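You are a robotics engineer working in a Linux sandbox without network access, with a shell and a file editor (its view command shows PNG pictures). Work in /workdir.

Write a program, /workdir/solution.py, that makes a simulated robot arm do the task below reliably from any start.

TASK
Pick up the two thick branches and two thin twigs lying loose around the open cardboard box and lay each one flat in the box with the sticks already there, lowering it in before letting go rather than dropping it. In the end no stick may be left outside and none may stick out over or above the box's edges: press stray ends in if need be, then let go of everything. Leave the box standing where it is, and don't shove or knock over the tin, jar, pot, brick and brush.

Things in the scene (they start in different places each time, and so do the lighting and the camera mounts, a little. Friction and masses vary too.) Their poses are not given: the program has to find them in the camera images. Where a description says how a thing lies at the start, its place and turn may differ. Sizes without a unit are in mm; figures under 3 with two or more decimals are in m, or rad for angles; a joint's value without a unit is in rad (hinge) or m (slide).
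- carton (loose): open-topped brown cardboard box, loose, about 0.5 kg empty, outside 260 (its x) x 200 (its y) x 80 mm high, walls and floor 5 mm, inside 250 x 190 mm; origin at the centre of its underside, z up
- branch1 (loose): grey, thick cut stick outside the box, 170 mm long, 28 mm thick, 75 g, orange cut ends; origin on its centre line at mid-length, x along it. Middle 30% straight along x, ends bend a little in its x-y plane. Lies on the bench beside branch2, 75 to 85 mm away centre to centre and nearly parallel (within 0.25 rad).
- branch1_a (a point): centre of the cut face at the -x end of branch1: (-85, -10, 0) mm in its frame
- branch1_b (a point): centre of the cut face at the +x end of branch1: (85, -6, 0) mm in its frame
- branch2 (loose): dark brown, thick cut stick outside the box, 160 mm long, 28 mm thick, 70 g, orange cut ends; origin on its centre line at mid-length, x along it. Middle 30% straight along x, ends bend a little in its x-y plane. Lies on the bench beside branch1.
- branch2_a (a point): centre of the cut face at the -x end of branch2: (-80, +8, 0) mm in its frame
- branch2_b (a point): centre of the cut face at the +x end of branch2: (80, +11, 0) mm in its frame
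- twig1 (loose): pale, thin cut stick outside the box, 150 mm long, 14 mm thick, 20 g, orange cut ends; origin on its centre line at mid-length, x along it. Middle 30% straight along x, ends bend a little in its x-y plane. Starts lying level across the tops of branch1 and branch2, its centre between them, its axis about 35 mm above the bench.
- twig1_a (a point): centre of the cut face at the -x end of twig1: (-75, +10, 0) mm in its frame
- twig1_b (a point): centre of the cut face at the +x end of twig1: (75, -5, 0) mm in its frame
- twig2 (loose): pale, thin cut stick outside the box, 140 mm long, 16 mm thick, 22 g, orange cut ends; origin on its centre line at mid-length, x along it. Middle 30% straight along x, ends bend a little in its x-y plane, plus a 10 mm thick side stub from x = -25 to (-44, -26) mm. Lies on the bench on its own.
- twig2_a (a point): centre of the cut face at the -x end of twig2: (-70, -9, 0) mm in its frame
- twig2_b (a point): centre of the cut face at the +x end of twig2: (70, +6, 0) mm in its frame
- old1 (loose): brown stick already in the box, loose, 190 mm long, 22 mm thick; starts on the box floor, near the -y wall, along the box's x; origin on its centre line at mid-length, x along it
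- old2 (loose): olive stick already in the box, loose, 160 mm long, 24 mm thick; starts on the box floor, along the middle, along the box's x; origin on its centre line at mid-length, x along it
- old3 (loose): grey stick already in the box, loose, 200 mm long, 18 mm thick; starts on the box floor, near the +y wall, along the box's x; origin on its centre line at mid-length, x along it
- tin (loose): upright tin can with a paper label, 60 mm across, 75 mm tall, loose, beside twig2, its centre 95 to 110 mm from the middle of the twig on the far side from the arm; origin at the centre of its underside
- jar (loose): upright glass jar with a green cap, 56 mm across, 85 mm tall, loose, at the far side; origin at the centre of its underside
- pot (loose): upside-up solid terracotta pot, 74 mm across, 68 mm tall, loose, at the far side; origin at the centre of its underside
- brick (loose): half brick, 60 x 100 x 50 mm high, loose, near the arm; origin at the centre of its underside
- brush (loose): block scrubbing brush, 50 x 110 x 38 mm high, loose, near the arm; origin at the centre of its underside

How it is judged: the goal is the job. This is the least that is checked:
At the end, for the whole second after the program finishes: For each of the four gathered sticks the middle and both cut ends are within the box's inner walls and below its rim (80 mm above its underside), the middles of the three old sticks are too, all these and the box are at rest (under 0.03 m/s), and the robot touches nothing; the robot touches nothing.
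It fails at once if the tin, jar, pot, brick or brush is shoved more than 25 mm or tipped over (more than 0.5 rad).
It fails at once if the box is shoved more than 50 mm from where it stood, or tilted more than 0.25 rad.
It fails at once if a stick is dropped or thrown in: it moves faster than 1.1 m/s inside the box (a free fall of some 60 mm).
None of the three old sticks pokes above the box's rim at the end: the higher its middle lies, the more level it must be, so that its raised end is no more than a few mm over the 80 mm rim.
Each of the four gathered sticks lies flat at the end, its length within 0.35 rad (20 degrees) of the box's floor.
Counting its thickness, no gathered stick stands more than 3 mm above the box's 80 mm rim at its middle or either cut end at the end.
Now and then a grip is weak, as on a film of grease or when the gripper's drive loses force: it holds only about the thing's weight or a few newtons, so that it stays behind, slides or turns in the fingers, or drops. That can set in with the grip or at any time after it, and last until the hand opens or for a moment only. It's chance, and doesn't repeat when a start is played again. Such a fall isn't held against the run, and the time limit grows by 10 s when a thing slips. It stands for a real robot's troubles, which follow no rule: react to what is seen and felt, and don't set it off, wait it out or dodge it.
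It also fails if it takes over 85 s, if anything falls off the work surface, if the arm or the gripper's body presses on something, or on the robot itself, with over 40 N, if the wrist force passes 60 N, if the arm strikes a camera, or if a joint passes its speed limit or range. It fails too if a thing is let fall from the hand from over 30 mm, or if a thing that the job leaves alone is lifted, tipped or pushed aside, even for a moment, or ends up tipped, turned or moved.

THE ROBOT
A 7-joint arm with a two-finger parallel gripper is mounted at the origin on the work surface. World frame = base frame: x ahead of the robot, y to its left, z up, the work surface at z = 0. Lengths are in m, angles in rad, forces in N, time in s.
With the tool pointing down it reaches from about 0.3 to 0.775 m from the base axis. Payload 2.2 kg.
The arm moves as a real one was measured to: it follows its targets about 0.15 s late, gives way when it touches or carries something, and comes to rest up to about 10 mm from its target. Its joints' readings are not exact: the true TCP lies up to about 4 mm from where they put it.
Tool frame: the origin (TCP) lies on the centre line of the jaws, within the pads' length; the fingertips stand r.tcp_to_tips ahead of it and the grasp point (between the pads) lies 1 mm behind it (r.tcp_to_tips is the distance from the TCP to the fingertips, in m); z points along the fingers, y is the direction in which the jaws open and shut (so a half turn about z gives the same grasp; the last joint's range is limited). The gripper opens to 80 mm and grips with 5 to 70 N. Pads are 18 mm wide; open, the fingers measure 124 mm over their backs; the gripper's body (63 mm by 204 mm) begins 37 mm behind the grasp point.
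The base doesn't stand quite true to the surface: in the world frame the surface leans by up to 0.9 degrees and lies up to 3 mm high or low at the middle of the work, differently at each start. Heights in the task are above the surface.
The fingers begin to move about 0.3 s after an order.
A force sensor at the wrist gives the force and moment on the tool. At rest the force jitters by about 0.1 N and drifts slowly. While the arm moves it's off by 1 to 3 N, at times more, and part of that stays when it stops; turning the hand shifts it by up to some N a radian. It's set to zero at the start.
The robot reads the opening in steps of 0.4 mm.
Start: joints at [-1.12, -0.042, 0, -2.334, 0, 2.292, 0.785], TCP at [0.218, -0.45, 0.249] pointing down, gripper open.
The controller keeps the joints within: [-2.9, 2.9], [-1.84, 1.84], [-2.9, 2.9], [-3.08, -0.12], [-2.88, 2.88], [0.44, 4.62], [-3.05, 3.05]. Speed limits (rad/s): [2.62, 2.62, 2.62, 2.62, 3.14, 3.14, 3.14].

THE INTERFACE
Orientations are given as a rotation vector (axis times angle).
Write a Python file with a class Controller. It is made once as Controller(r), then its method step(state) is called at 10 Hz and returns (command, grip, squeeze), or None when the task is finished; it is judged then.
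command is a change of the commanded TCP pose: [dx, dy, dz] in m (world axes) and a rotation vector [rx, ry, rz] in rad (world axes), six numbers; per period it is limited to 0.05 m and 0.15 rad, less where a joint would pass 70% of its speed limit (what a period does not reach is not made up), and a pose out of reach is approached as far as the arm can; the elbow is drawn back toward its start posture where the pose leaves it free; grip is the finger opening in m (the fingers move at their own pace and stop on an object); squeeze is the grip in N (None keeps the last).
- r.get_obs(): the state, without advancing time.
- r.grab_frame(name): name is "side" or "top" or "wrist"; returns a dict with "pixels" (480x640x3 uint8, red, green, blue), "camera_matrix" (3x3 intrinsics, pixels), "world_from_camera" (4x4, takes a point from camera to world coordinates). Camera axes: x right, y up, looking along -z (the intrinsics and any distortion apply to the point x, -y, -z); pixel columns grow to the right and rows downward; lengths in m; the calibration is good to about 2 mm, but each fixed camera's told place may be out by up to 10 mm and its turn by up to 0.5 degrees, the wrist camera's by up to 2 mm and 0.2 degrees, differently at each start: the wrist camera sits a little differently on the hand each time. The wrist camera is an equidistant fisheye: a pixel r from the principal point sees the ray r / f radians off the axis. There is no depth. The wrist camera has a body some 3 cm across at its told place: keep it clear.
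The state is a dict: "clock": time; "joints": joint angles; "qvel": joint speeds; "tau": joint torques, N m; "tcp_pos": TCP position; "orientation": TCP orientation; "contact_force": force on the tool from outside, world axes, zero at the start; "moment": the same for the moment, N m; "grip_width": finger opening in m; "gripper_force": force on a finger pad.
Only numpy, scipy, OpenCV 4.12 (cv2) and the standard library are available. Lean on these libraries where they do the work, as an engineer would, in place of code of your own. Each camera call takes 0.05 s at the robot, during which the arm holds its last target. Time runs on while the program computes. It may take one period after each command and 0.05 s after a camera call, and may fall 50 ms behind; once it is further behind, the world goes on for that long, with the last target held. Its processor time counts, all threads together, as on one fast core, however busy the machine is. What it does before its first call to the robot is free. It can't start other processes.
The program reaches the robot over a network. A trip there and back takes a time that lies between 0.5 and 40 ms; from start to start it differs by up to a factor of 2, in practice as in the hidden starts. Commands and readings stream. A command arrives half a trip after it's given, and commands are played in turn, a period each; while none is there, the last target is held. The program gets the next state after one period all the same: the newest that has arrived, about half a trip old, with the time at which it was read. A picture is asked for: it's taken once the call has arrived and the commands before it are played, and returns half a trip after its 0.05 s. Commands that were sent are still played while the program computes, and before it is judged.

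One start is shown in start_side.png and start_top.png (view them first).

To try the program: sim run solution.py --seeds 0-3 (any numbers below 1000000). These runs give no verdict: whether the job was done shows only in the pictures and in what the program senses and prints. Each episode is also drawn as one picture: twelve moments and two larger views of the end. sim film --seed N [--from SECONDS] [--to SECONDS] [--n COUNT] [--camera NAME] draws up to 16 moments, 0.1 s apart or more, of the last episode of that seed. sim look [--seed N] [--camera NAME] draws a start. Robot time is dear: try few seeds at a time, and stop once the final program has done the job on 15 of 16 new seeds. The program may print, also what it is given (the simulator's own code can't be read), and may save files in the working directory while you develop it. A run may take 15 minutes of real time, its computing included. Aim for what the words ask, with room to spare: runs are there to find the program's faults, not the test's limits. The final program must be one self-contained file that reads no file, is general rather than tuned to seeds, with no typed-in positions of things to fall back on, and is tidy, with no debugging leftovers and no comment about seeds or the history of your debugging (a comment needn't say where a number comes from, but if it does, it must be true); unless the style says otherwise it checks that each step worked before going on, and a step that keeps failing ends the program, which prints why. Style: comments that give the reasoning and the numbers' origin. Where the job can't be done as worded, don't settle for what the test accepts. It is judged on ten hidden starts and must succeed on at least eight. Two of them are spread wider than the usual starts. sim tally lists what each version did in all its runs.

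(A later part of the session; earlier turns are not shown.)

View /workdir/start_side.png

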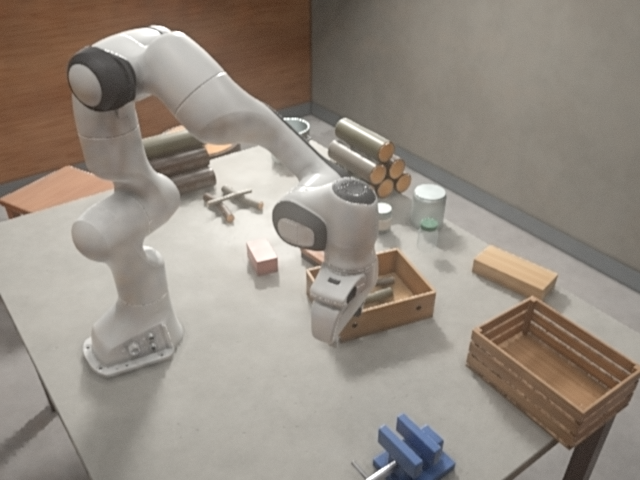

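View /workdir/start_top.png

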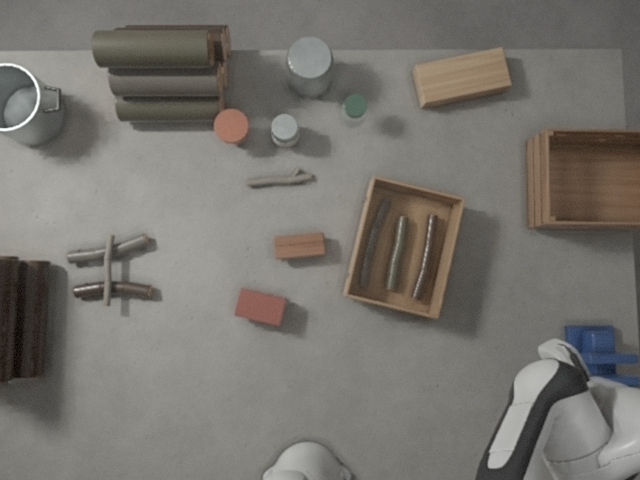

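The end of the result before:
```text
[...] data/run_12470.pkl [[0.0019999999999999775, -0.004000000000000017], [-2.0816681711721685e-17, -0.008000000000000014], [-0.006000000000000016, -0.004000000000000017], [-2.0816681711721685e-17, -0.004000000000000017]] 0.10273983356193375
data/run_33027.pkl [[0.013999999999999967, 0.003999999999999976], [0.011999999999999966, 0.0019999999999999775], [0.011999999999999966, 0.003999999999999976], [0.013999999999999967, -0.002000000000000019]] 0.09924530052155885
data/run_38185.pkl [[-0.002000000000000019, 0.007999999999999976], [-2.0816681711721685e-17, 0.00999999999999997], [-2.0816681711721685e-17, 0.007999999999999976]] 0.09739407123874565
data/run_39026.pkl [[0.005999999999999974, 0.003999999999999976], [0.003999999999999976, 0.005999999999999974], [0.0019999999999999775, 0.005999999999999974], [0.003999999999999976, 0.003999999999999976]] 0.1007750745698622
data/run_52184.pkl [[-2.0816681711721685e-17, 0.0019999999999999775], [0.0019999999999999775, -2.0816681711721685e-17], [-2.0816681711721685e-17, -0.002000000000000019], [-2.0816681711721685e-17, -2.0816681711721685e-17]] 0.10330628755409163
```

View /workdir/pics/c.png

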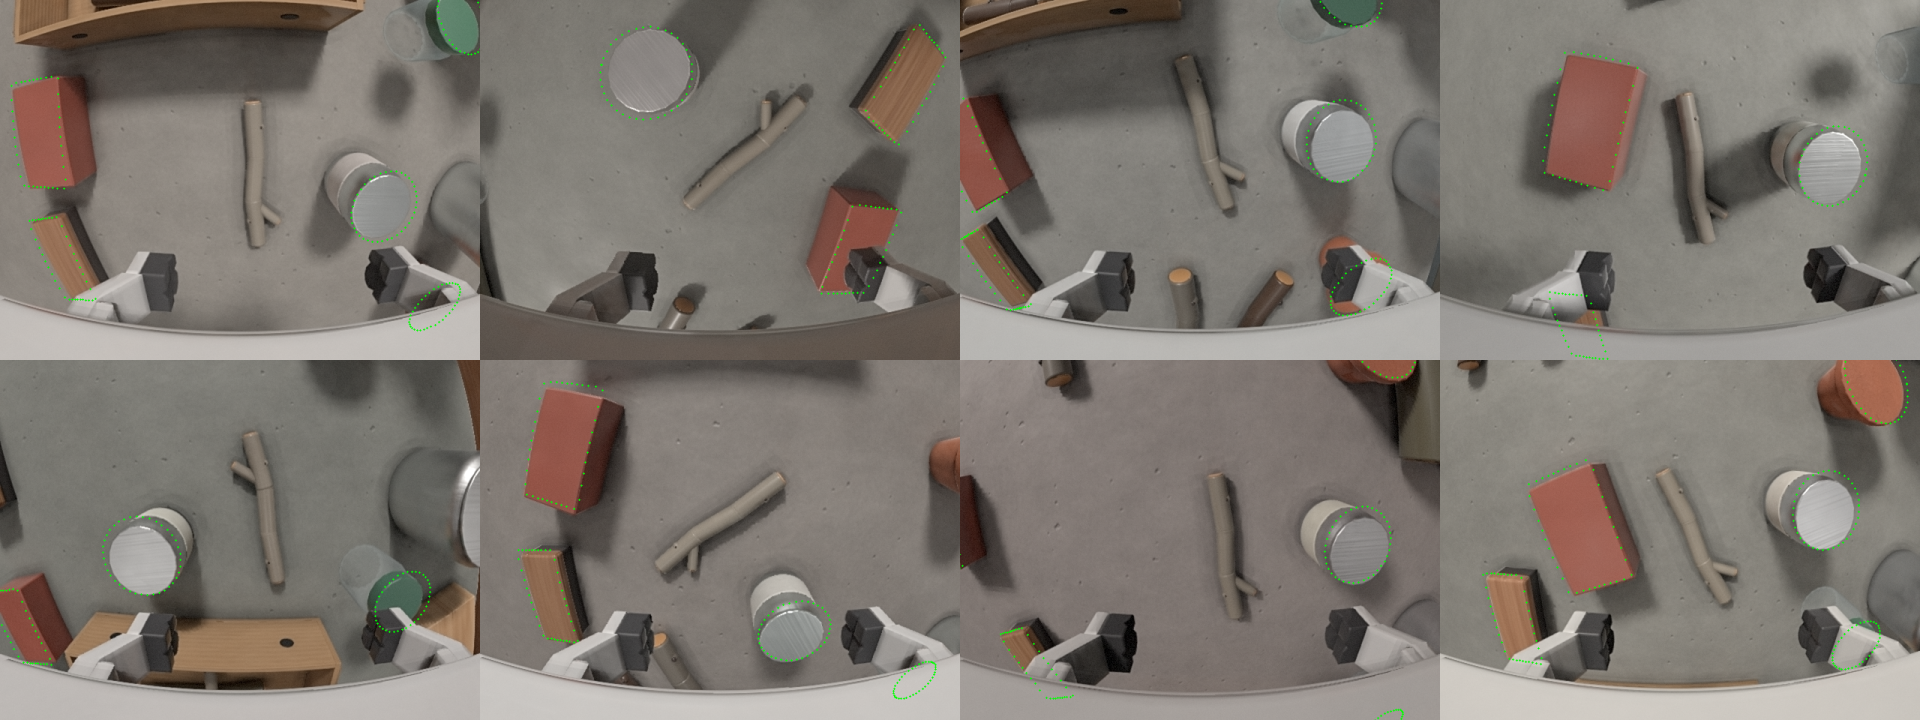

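```bash
cd /workdir; PYTHONPATH=dev python3 - <<'E'
from ed import *
e=Ed()
e.rep('''        xy, yaw, contrast = find_shape(cardboard, BOX_HALF + 0.003, 0, turns, 0.024, in_reach)''','''        for _ in range(2):      # in steps of 6 degrees, then of 1.5 around the best
            xy, yaw, contrast = find_shape(cardboard, BOX_HALF + 0.003, 0, turns, 0.024, in_reach)
            turns = yaw + np.radians([-3, -1.5, 0, 1.5, 3])''')
e.save()
E
mv data/run_* data/old; python3 dev/mk.py; sim run dev/run.py --seeds 8,10,11,12,22,29,45,52 | grep -v drawn
```

```text
seed 8: ran (3.76 s, 1.15 s of it while the program computed)
  peaks (forces smoothed over 0.04 s; joint_speed as a share of its limit): {'wrist_N': 2.53, 'joint_speed': 0.26}
  printed:
      1.9 s  giving up: the top camera doesn't show the tin
    rec 38185
seed 10: ran (70.89 s, 3.12 s of it while the program computed)
  peaks (forces smoothed over 0.04 s; joint_speed as a share of its limit): {'wrist_N': 5.23, 'joint_speed': 0.56}
  printed:
     53.4 s  branch2: it slipped from the fingers
     69.2 s  all four sticks lie flat in the box
    rec 52184
seed 11: ran (63.12 s, 2.51 s of it while the program computed)
  peaks (forces smoothed over 0.04 s; joint_speed as a share of its limit): {'wrist_N': 5.1, 'joint_speed': 0.48}
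  printed:
     61.4 s  all four sticks lie flat in the box
    rec 33027
seed 12: ran (75.08 s, 2.97 s of it while the program computed)
  peaks (forces smoothed over 0.04 s; joint_speed as a share of its limit): {'wrist_N': 13.22, 'joint_speed': 0.47}
  printed:
     62.9 s  branch2 met something on the way into the box
     66.3 s  branch2 met something on the way into the box
     73.3 s  all four sticks lie flat in the box
    rec 12470
seed 22: ran (3.93 s, 1.12 s of it while the program computed)
  peaks (forces smoothed over 0.04 s; joint_speed as a share of its limit): {'wrist_N': 2.63, 'joint_speed': 0.27}
  printed:
      2.1 s  giving up: the top camera doesn't show the tin
    rec 46975
seed 29: ran (76.54 s, 3.71 s of it while the program computed)
  peaks (forces smoothed over 0.04 s; joint_speed as a share of its limit): {'wrist_N': 4.64, 'joint_speed': 0.4}
  printed:
     25.8 s  twig2: there was no room to grasp it, so it was pushed aside
     33.9 s  twig2: the grip is weak, gripping again
     74.8 s  all four sticks lie flat in the box
    rec 26915
seed 45: ran (79.28 s, 3.52 s of it while the program computed)
  peaks (forces smoothed over 0.04 s; joint_speed as a share of its limit): {'wrist_N': 4.61, 'joint_speed': 0.48}
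  printed:
     28.3 s  twig2: there was no room to grasp it, so it was pushed aside
     39.3 s  twig2 has turned in the fingers
     77.6 s  all four sticks lie flat in the box
    rec 18134
seed 52: ran (61.92 s, 2.89 s of it while the program computed)
  peaks (forces smoothed over 0.04 s; joint_speed as a share of its limit): {'wrist_N': 6.29, 'joint_speed': 0.5}
  printed:
     60.2 s  all four sticks lie flat in the box
    rec 35882
8 run
```

```bash
cd /workdir; cat data/run_38185.txt data/run_46975.txt | cut -c1-250; tail -n 14 data/run_12470.txt | cut -c1-150; sed -n 8,32p data/run_18134.txt | cut -c1-150; grep -h middle data/run_*txt; python3 dev/trace.py 12470 60.5 70.5 | awk 'NR%2'; python3 dev/trace.py 26915 32.5 36 | cut -c1-6,100- | awk 'NR%2'; python3 dev/show.py 12470 45 80; cp pics/c.png pics/d.png; python3 dev/show.py 18134 18 48;  cp pics/c.png pics/e.png; python3 -c "
import sys; sys.path.insert(0,'dev')
from lib import *
ims=[]
for k in ('38185','46975'):
    R=load(k); n,a,o,t=R['calls'][0]; v=de(R,a[0][0]); [draw(v,s) for s in de(R,o)]; ims.append(v.im)
mosaic(ims,2)"
```

View /workdir/pics/c.png

View /workdir/pics/d.png

View /workdir/pics/e.png

```text
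  1.9 find_sticks[0.48s] twig2 [ 0.43  -0.234  0.003] sl0.01 hd-2.63 up1.00 sc0.74 ; branch2 [ 0.416 -0.26   0.008] sl0.00 hd1.97 up1.00 sc0.84
  1.9 *** giving up: the top camera doesn't show the tin
  2.1 find_sticks[0.50s] twig2 [ 0.523 -0.23   0.005] sl0.01 hd-2.01 up1.00 sc0.68 ; branch1 [ 0.553 -0.186  0.011] sl0.01 hd2.67 up1.00 sc0.83 ; branch2 [ 0.522 -0.256  0.015] sl0.01 hd2.74 up1.00 sc0.84
  2.1 *** giving up: the top camera doesn't show the tin
 60.8 plan_place[0.19s] [ 0.577 -0.34   0.048  1.719 -0.006 -0.18 ]
 62.9 *** branch2 met something on the way into the box
 64.4 fit_box[0.02s] Box(pos=array([ 0.513, -0.349,  0.009]), yaw=np.float64(0.1591571067815058)) ; 0.81607113224162
 64.4 fit_held[0.02s] branch2 [ 0.002 -0.    -0.004] sl0.00 hd3.12 up-1.00 sc0.85
 64.4 plan_place[0.22s] [ 0.576 -0.341  0.048  1.71  -0.001 -0.18 ]
 66.3 *** branch2 met something on the way into the box
 67.9 fit_box[0.02s] Box(pos=array([ 0.513, -0.349,  0.009]), yaw=np.float64(0.15837638941491605)) ; 0.8076259846199746
 67.9 fit_held[0.02s] branch2 [ 0.003 -0.    -0.003] sl0.00 hd3.13 up-1.00 sc0.90
 67.9 plan_place[0.21s] [ 0.577 -0.342  0.049  1.714 -0.    -0.18 ]
 73.3 refit_stick[0.06s] twig1 [ 0.514 -0.353  0.043] sl0.05 hd1.69 up0.93 sc0.82
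 73.3 refit_stick[0.07s] twig2 [ 0.556 -0.347  0.046] sl0.04 hd1.66 up0.63 sc0.89
 73.3 refit_stick[0.02s] branch1 [ 0.439 -0.359  0.045] sl0.02 hd-1.34 up0.97 sc0.92
 73.3 find_sticks[0.28s] branch2 [ 0.621 -0.323  0.027] sl0.00 hd-1.41 up-1.00 sc0.84
 73.3 *** all four sticks lie flat in the box
 12.6 plan_place[0.05s] [ 0.595 -0.337  0.041 -1.274 -0.026  0.   ]
 17.9 middle_span[0.00s] -0.0879999999999999 ; 0.0720000000000001
 17.9 find_sticks[0.24s] twig1 [ 0.605 -0.334  0.039] sl0.04 hd-1.33 up0.11 sc0.95
 19.6 find_sticks[0.16s] twig2 [0.624 0.128 0.016] sl0.00 hd-0.14 up1.00 sc0.95
 19.6 plan_grasp[0.04s] pose [ 0.644  0.123  0.018  0.436 -0.25   0.   ] open 0.054 held twig2 [-0.021 -0.001 -0.004] sl0.25 hd-0.05 up-0.97 sc0.00
 21.7 refit_stick[0.02s] twig2 [0.623 0.127 0.014] sl0.00 hd-0.14 up1.00 sc0.92
 21.7 plan_grasp[0.04s] None
 21.7 plan_grasp[0.06s] pose [0.639 0.129 0.016 3.609 0.25  0.   ] open 0.064 held twig2 [ 0.021  0.001 -0.003] sl0.25 hd3.09 up-0.97 sc0.00
 21.7 plan_grasp[0.04s] pose [ 0.706  0.113  0.016 -0.38   0.25   0.   ] open 0.042 held twig2 [-0.047 -0.003  0.014] sl0.25 hd0.02 up-0.97 sc0.00
 21.7 plan_grasp[0.02s] pose [ 0.717  0.112  0.014 -0.38   0.     0.   ] open 0.042 held twig2 [-0.035 -0.003  0.   ] sl0.00 hd0.02 up-1.00 sc0.00
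 21.7 plan_grasp[0.04s] pose [ 0.639  0.13   0.016  1.732 -0.25   0.   ] open 0.060 held twig2 [0.013 0.    0.006] sl0.25 hd3.03 up-0.97 sc0.00
 21.7 plan_grasp[0.02s] pose [0.639 0.12  0.014 1.749 0.    0.   ] open 0.076 held twig2 [0.028 0.003 0.   ] sl0.00 hd-3.13 up-1.00 sc0.00
 21.7 plan_grasp[0.04s] None
 21.7 plan_grasp[0.04s] pose [0.635 0.115 0.019 0.495 0.    0.1  ] open 0.076 held twig2 [-0.042 -0.002  0.005] sl0.00 hd0.01 up-1.00 sc0.00
 21.7 plan_push[0.46s] [[ 0.566  0.103  0.023 -0.35  -0.4    0.   ]
 [ 0.576  0.172  0.023 -0.35  -0.4    0.   ]]
 28.3 *** twig2: there was no room to grasp it, so it was pushed aside
 31.6 find_sticks[0.63s] twig2 [0.625 0.15  0.015] sl0.00 hd-0.91 up0.98 sc0.91
 31.6 plan_grasp[0.04s] pose [ 0.634  0.12   0.015 -1.391  0.     0.   ] open 0.071 held twig2 [-0.035 -0.003 -0.   ] sl0.00 hd0.01 up-0.98 sc0.00
 33.6 refit_stick[0.02s] twig2 [0.626 0.15  0.013] sl0.02 hd-0.92 up1.00 sc0.94
 33.6 plan_grasp[0.03s] pose [ 0.635  0.119  0.013 -1.4    0.     0.   ] open 0.071 held twig2 [-0.035 -0.003  0.   ] sl0.02 hd0.02 up-1.00 sc0.00
 37.8 plan_place[0.04s] [ 0.57  -0.375  0.042 -1.368  0.015 -0.12 ]
 39.3 fit_box[0.02s] Box(pos=array([ 0.584, -0.336,  0.005]), yaw=np.float64(0.1875299384936089)) ; 0.6184281832460582
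 39.3 fit_held[0.14s] twig2 [-0.02  -0.001  0.02 ] sl0.37 hd-0.04 up-0.93 sc0.78
 39.3 plan_place[0.06s] [ 0.574 -0.365  0.053 -1.423  0.3   -0.12 ]
 18.4 middle_span[0.00s] -0.06999999999999988 ; 0.09000000000000012
 17.9 middle_span[0.00s] -0.0879999999999999 ; 0.0720000000000001
 18.7 middle_span[0.00s] -0.06599999999999988 ; 0.09400000000000013
 18.4 middle_span[0.00s] -0.0859999999999999 ; 0.07400000000000011
 16.5 middle_span[0.00s] -0.0979999999999999 ; 0.0620000000000001
 17.7 middle_span[0.00s] -0.06999999999999988 ; 0.09000000000000012
60.51 [ 0.513 -0.349  0.184  1.73   0.     0.   ] err [-5.7 -3.5  1. ] trim [-0. -0.  0.] F [-1.3 -2.3 -0.2] op 0.000 w 0.0272 gf 30.0
60.71 [ 0.513 -0.349  0.184  1.73   0.     0.   ] err [-4.1 -1.5  0.6] trim [-0. -0.  0.] F [ 1.2  1.2 -1.5] op 0.000 w 0.0272 gf 30.0
61.10 [ 0.534 -0.347  0.166  1.726 -0.002 -0.06 ] err [-23.7  -1.9  18.3] trim [ 3.9 -2.3 -1.9] F [ 0.5  0.  -0.4] op 0.000 w 0.0272 gf 30.0
61.30 [ 0.57  -0.341  0.135  1.72  -0.005 -0.16 ] err [-48.2  -2.5  41.2] trim [ 5.2 -3.1 -2.6] F [-0.6 -0.3  0.8] op 0.000 w 0.0272 gf 30.0
61.50 [ 0.577 -0.34   0.129  1.719 -0.006 -0.18 ] err [-20.    3.8  13.5] trim [ 5.6 -3.3 -2.8] F [-0.   1.  -1.3] op 0.000 w 0.0272 gf 30.0
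61.70 [ 0.577 -0.34   0.125  1.719 -0.006 -0.18 ] err [-1.7  1.3 -4.7] trim [ 6.  -3.6 -2.8] F [ 1.1  0.5 -1.2] op 0.000 w 0.0272 gf 30.0
61.90 [ 0.577 -0.34   0.105  1.719 -0.006 -0.18 ] err [ 1.  -3.1 18.4] trim [ 5.7 -2.3 -2.8] F [ 0.3 -0.2  0.3] op 0.000 w 0.0272 gf 30.0
62.10 [ 0.577 -0.34   0.079  1.719 -0.006 -0.18 ] err [ 0.4 -0.6 32.8] trim [ 5.3 -1.6 -2.8] F [2.6 0.6 0.8] op 0.000 w 0.0272 gf 30.0
62.30 [ 0.577 -0.34   0.062  1.719 -0.006 -0.18 ] err [-1.4  1.3 20.4] trim [ 5.8 -2.1 -2.8] F [ 0.1 -0.1 -0.6] op 0.000 w 0.0272 gf 30.0
62.50 [ 0.577 -0.34   0.056  1.719 -0.006 -0.18 ] err [-0.6  0.6  7.5] trim [ 6.4 -2.6 -2.8] F [ 1.2 -0.1  6.1] op 0.000 w 0.0272 gf 33.6
62.70 [ 0.577 -0.34   0.05   1.719 -0.006 -0.18 ] err [ 1.4  0.5 13.3] trim [ 5.9 -2.9 -2.8] F [1.  0.3 7.7] op 0.000 w 0.0272 gf 34.7
62.90 [ 0.577 -0.34   0.069  1.719 -0.006 -0.18 ] err [ 3.   0.5 -6.1] trim [ 2.  -1.  -0.9] F [1.7 1.4 8.3] op 0.000 w 0.0272 gf 36.0
63.10 [ 0.577 -0.34   0.089  1.719 -0.006 -0.18 ] err [  4.2  -0.7 -24.6] trim [-5.9  2.9  2.8] F [0.3 0.1 0.3] op 0.000 w 0.0272 gf 30.4
63.30 [ 0.577 -0.34   0.125  1.719 -0.006 -0.18 ] err [  3.6   0.1 -48.3] trim [-7.8  3.   2.8] F [ 0.7  0.2 -1.6] op 0.000 w 0.0272 gf 30.0
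63.50 [ 0.577 -0.34   0.159  1.719 -0.006 -0.18 ] err [  3.6  -1.4 -44.2] trim [-9.6  3.4  2.8] F [ 2.  -0.5  0.9] op 0.000 w 0.0272 gf 30.0
63.70 [ 0.566 -0.342  0.166  1.72  -0.005 -0.15 ] err [ 11.9   1.6 -11.2] trim [-6.2  2.3  1.7] F [-0.9  1.1  1.2] op 0.000 w 0.0272 gf 30.0
63.90 [ 0.524 -0.348  0.192  1.728 -0.001 -0.03 ] err [ 46.4   9.  -26.9] trim [-2.2  0.8  0.6] F [ 1.6  1.  -0.6] op 0.000 w 0.0272 gf 30.0
64.10 [ 0.513 -0.349  0.199  1.73   0.     0.   ] err [ 29.6  -1.9 -21.5] trim [-1.3  0.5  0.4] F [0.8 0.5 0.1] op 0.000 w 0.0272 gf 30.0
64.30 [ 0.513 -0.349  0.199  1.73   0.     0.   ] err [ 5.9 -4.   1.3] trim [-1.3  0.5  0.4] F [1.1 0.4 0.9] op 0.000 w 0.0272 gf 30.0
64.73 [ 0.529 -0.348  0.181  1.725 -0.    -0.045] err [-15.3  -2.   15.8] trim [ 3.4 -2.1 -1.8] F [ 0.5  0.2 -0.2] op 0.000 w 0.0272 gf 30.0
64.93 [ 0.56  -0.343  0.146  1.715 -0.    -0.135] err [-41.9  -3.1  44.1] trim [ 5.1 -3.  -2.6] F [-0.7  0.1  2.3] op 0.000 w 0.0272 gf 30.0
65.13 [ 0.576 -0.341  0.129  1.71  -0.001 -0.18 ] err [-29.8   1.   27.7] trim [ 5.7 -3.4 -2.8] F [ 0.9  1.2 -0.8] op 0.000 w 0.0272 gf 30.0
65.33 [ 0.576 -0.341  0.129  1.71  -0.001 -0.18 ] err [-5.5  2.6 -4.4] trim [ 5.7 -3.4 -2.8] F [ 1.4  1.4 -3.9] op 0.000 w 0.0272 gf 30.0
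65.53 [ 0.576 -0.341  0.117  1.71  -0.001 -0.18 ] err [ 0.5 -2.3  6.7] trim [ 5.8 -2.8 -2.8] F [ 0.2 -0.1 -0.1] op 0.000 w 0.0272 gf 30.0
65.73 [ 0.576 -0.341  0.092  1.71  -0.001 -0.18 ] err [ 1.  -1.9 29. ] trim [ 5.3 -1.7 -2.8] F [1.2 0.5 1. ] op 0.000 w 0.0272 gf 30.0
65.93 [ 0.576 -0.341  0.069  1.71  -0.001 -0.18 ] err [-0.9  0.6 28.7] trim [ 5.5 -1.7 -2.8] F [1.5 0.4 0.2] op 0.000 w 0.0272 gf 30.0
66.13 [ 0.576 -0.341  0.059  1.71  -0.001 -0.18 ] err [-1.9  1.3 10.5] trim [ 6.3 -2.3 -2.8] F [ 1.   0.7 -2. ] op 0.000 w 0.0272 gf 30.0
66.33 [ 0.576 -0.341  0.068  1.71  -0.001 -0.18 ] err [-0.1 -0.1 -4.8] trim [ 2.1 -0.8 -0.9] F [0.2 0.6 3.2] op 0.000 w 0.0272 gf 31.8
66.53 [ 0.576 -0.341  0.088  1.71  -0.001 -0.18 ] err [  0.9  -0.5 -23.8] trim [-6.3  2.3  2.8] F [ 0.3  0.2 -0.7] op 0.000 w 0.0272 gf 30.0
66.73 [ 0.576 -0.341  0.124  1.71  -0.001 -0.18 ] err [  1.   -0.2 -48.4] trim [-7.   2.5  2.8] F [ 1.1  0.7 -1.8] op 0.000 w 0.0272 gf 30.0
66.93 [ 0.576 -0.341  0.159  1.71  -0.001 -0.18 ] err [  1.8  -1.  -44.7] trim [-7.7  2.9  2.8] F [-1.6  0.8  0.3] op 0.000 w 0.0272 gf 30.0
67.13 [ 0.569 -0.342  0.166  1.712 -0.001 -0.16 ] err [  8.8   0.6 -10.8] trim [-4.9  1.9  1.7] F [1.1 0.2 2.2] op 0.000 w 0.0272 gf 30.0
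67.33 [ 0.534 -0.347  0.196  1.723 -0.    -0.06 ] err [ 38.2   6.8 -30.3] trim [-1.8  0.7  0.6] F [ 1.4 -0.3 -0.7] op 0.000 w 0.0272 gf 30.0
67.53 [ 0.513 -0.349  0.214  1.73   0.     0.   ] err [ 39.9  -0.5 -35.9] trim [-0.6  0.2  0.2] F [ 2.9  0.2 -1.6] op 0.000 w 0.0272 gf 30.0
67.73 [ 0.513 -0.349  0.214  1.73   0.     0.   ] err [11.6 -5.3 -2.4] trim [-0.6  0.2  0.2] F [0.8 0.  0.6] op 0.000 w 0.0272 gf 30.0
67.93 [ 0.518 -0.349  0.207  1.728 -0.    -0.015] err [-2.2 -0.9  7.9] trim [ 2.  -1.3 -1.1] F [-0.3  1.2 -1.6] op 0.000 w 0.0272 gf 30.0
68.37 [ 0.545 -0.346  0.171  1.722 -0.    -0.09 ] err [-30.1  -1.5  39.6] trim [ 4.6 -2.7 -2.3] F [ 0.1 -0.   0.9] op 0.000 w 0.0272 gf 30.0
68.57 [ 0.571 -0.343  0.136  1.716 -0.    -0.165] err [-41.5  -2.4  49.8] trim [ 5.5 -3.3 -2.7] F [ 1.1 -1.6  1.2] op 0.000 w 0.0272 gf 30.0
68.77 [ 0.577 -0.342  0.129  1.714 -0.    -0.18 ] err [-16.5   2.2   9.7] trim [ 5.7 -3.4 -2.8] F [-0.8 -1.4 -3. ] op 0.000 w 0.0272 gf 30.0
68.97 [ 0.577 -0.342  0.125  1.714 -0.    -0.18 ] err [-1.1 -0.  -4.5] trim [ 6.  -3.4 -2.8] F [ 1.   0.8 -1.2] op 0.000 w 0.0272 gf 30.0
69.17 [ 0.577 -0.342  0.105  1.714 -0.    -0.18 ] err [ 1.7 -2.6 18.8] trim [ 5.3 -2.2 -2.8] F [0.4 0.  0.5] op 0.000 w 0.0272 gf 30.0
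69.37 [ 0.577 -0.342  0.079  1.714 -0.    -0.18 ] err [ 0.1 -0.8 32.6] trim [ 5.  -1.5 -2.8] F [ 0.4  0.1 -0.2] op 0.000 w 0.0272 gf 30.0
69.57 [ 0.577 -0.342  0.063  1.714 -0.    -0.18 ] err [-1.8  1.  19.7] trim [ 5.7 -1.9 -2.8] F [ 1.   0.7 -0.5] op 0.000 w 0.0272 gf 30.0
69.77 [ 0.577 -0.342  0.056  1.714 -0.    -0.18 ] err [-2.   1.3  4.9] trim [ 6.8 -2.5 -2.8] F [-0.1  1.5  7.7] op 0.000 w 0.0272 gf 36.4
69.97 [ 0.577 -0.342  0.051  1.714 -0.    -0.18 ] err [ 0.1  0.2 11. ] trim [ 6.7 -2.6 -2.8] F [-1.2  0.8  7.8] op 0.000 w 0.0272 gf 34.3
70.17 [ 0.577 -0.342  0.045  1.714 -0.    -0.18 ] err [ 0.9 -0.2 15.8] trim [ 6.4 -2.5 -2.8] F [0.8 0.9 8.7] op 0.000 w 0.0272 gf 35.3
70.37 [ 0.577 -0.342  0.063  1.714 -0.    -0.18 ] err [ 2.6 -0.6 -2.1] trim [ 6.4 -2.5 -2.8] F [ 0.5  1.7 11. ] op 0.039 w 0.0272 gf 37.2
32.50 9 -1.9 -0.3] op 0.049 w 0.0491 gf 0.0
32.70 2.1  0.4] op 0.049 w 0.0491 gf 0.0
32.90 1.9 -0.2] op 0.049 w 0.0491 gf 0.0
33.10 1.9  0.4] op 0.000 w 0.0491 gf 0.0
33.30 2.   0.5] op 0.000 w 0.0491 gf 0.0
33.50 2.2  0. ] op 0.000 w 0.0333 gf 0.0
33.70 2.  -0.2] op 0.000 w 0.0151 gf 30.0
33.90 2.2 -0.3] op 0.024 w 0.0159 gf 6.0
34.10 1.9 -0.2] op 0.024 w 0.0159 gf 6.0
34.30 1.8  0. ] op 0.024 w 0.0215 gf 0.0
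34.50 2.1 -0. ] op 0.000 w 0.0238 gf 0.0
34.70 2.1 -0.1] op 0.000 w 0.0238 gf 0.0
34.90 2.2 -0.2] op 0.000 w 0.0178 gf 0.0
35.10 4 -2.2 -0.2] op 0.000 w 0.0151 gf 30.0
35.30 -3.2 -1.9 -0.1] op 0.000 w 0.0151 gf 30.0
35.50 -3.9 -1.7 -2.2] op 0.000 w 0.0151 gf 30.0
35.70 F [-2.4 -3.2 -0.1] op 0.000 w 0.0151 gf 30.0
35.90 F [-2.7 -0.6  0.8] op 0.000 w 0.0151 gf 30.0
```

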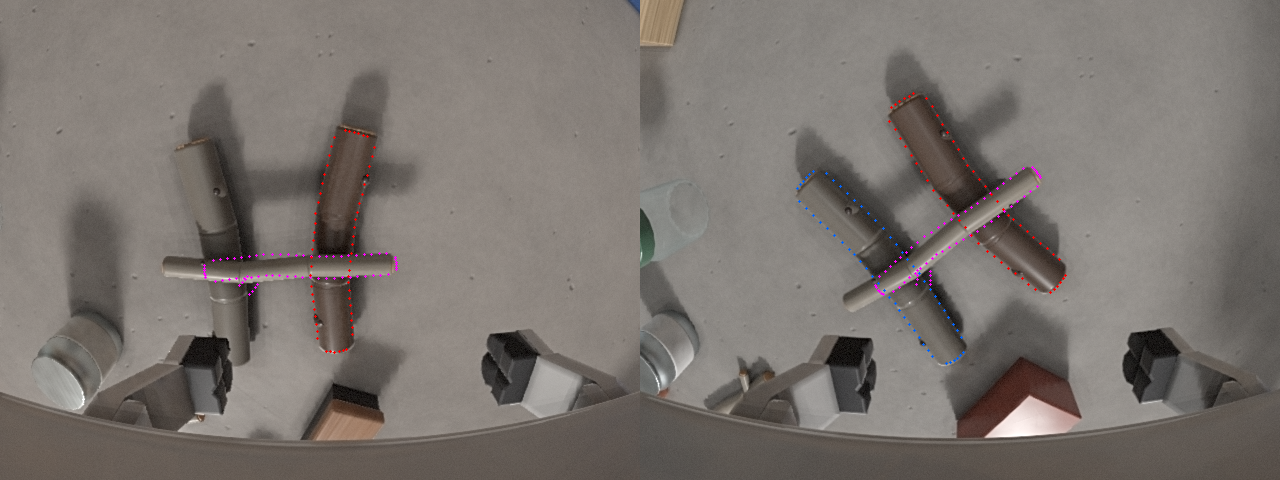

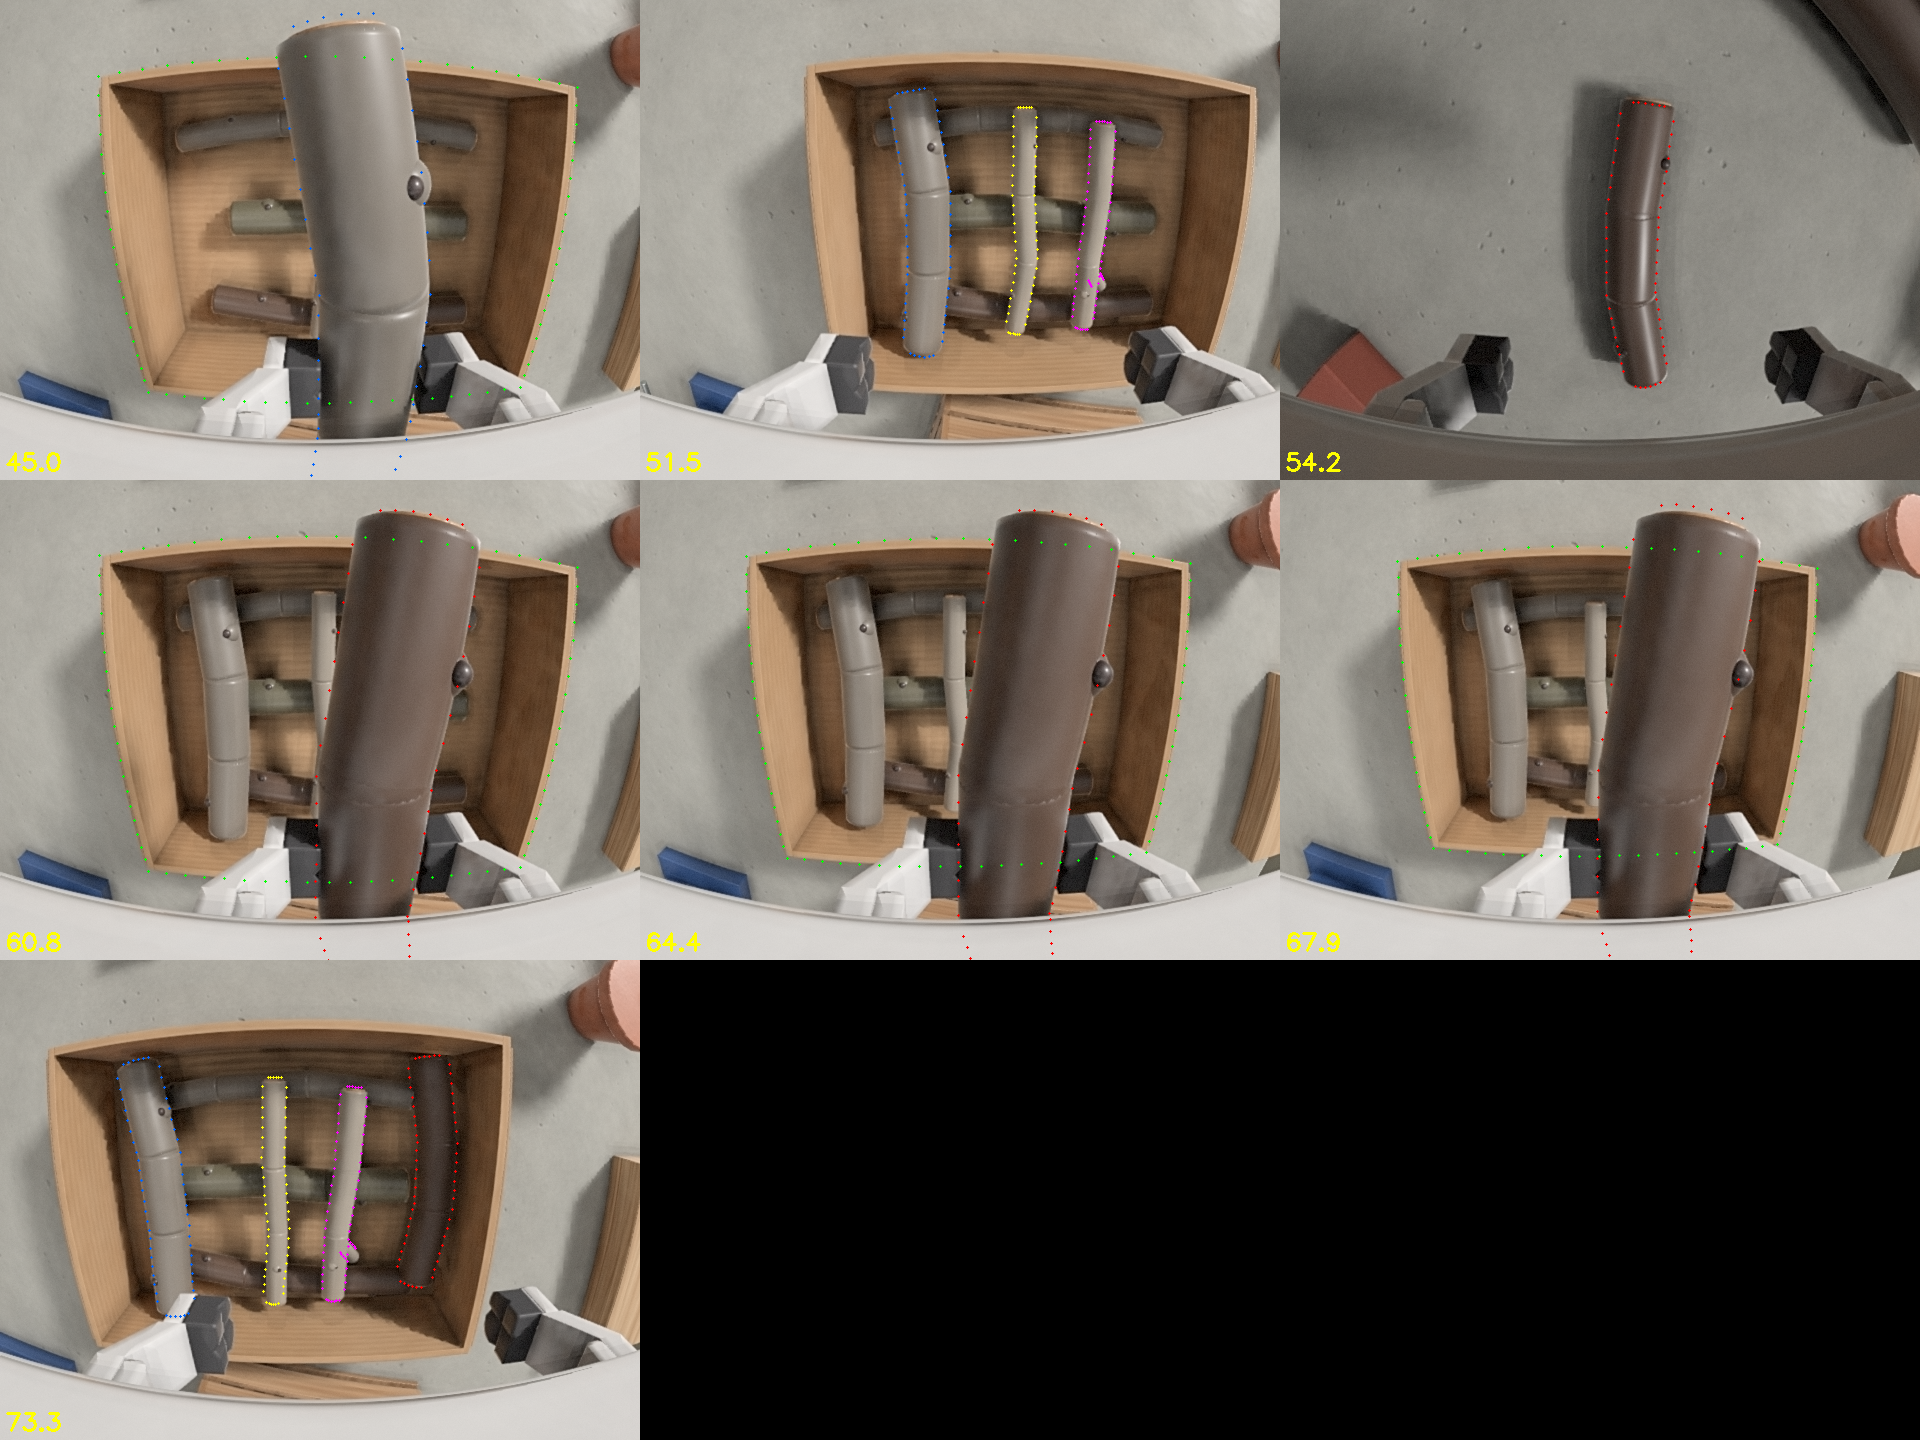

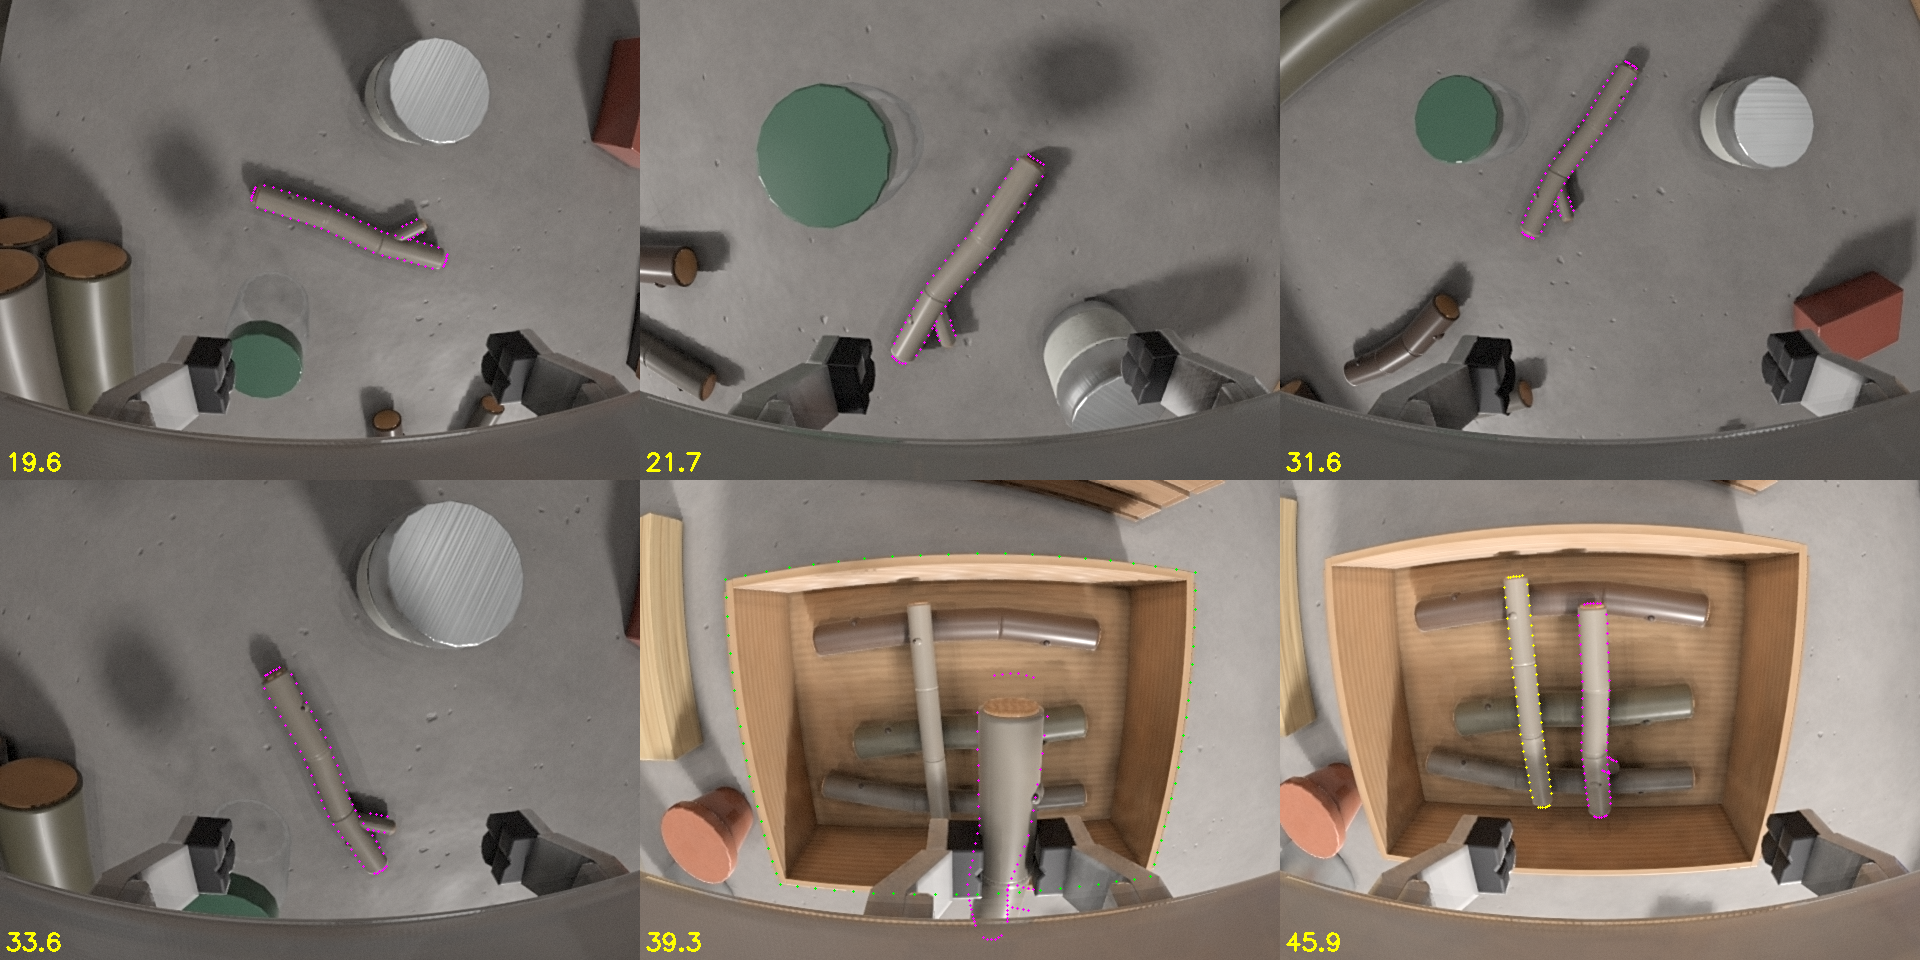

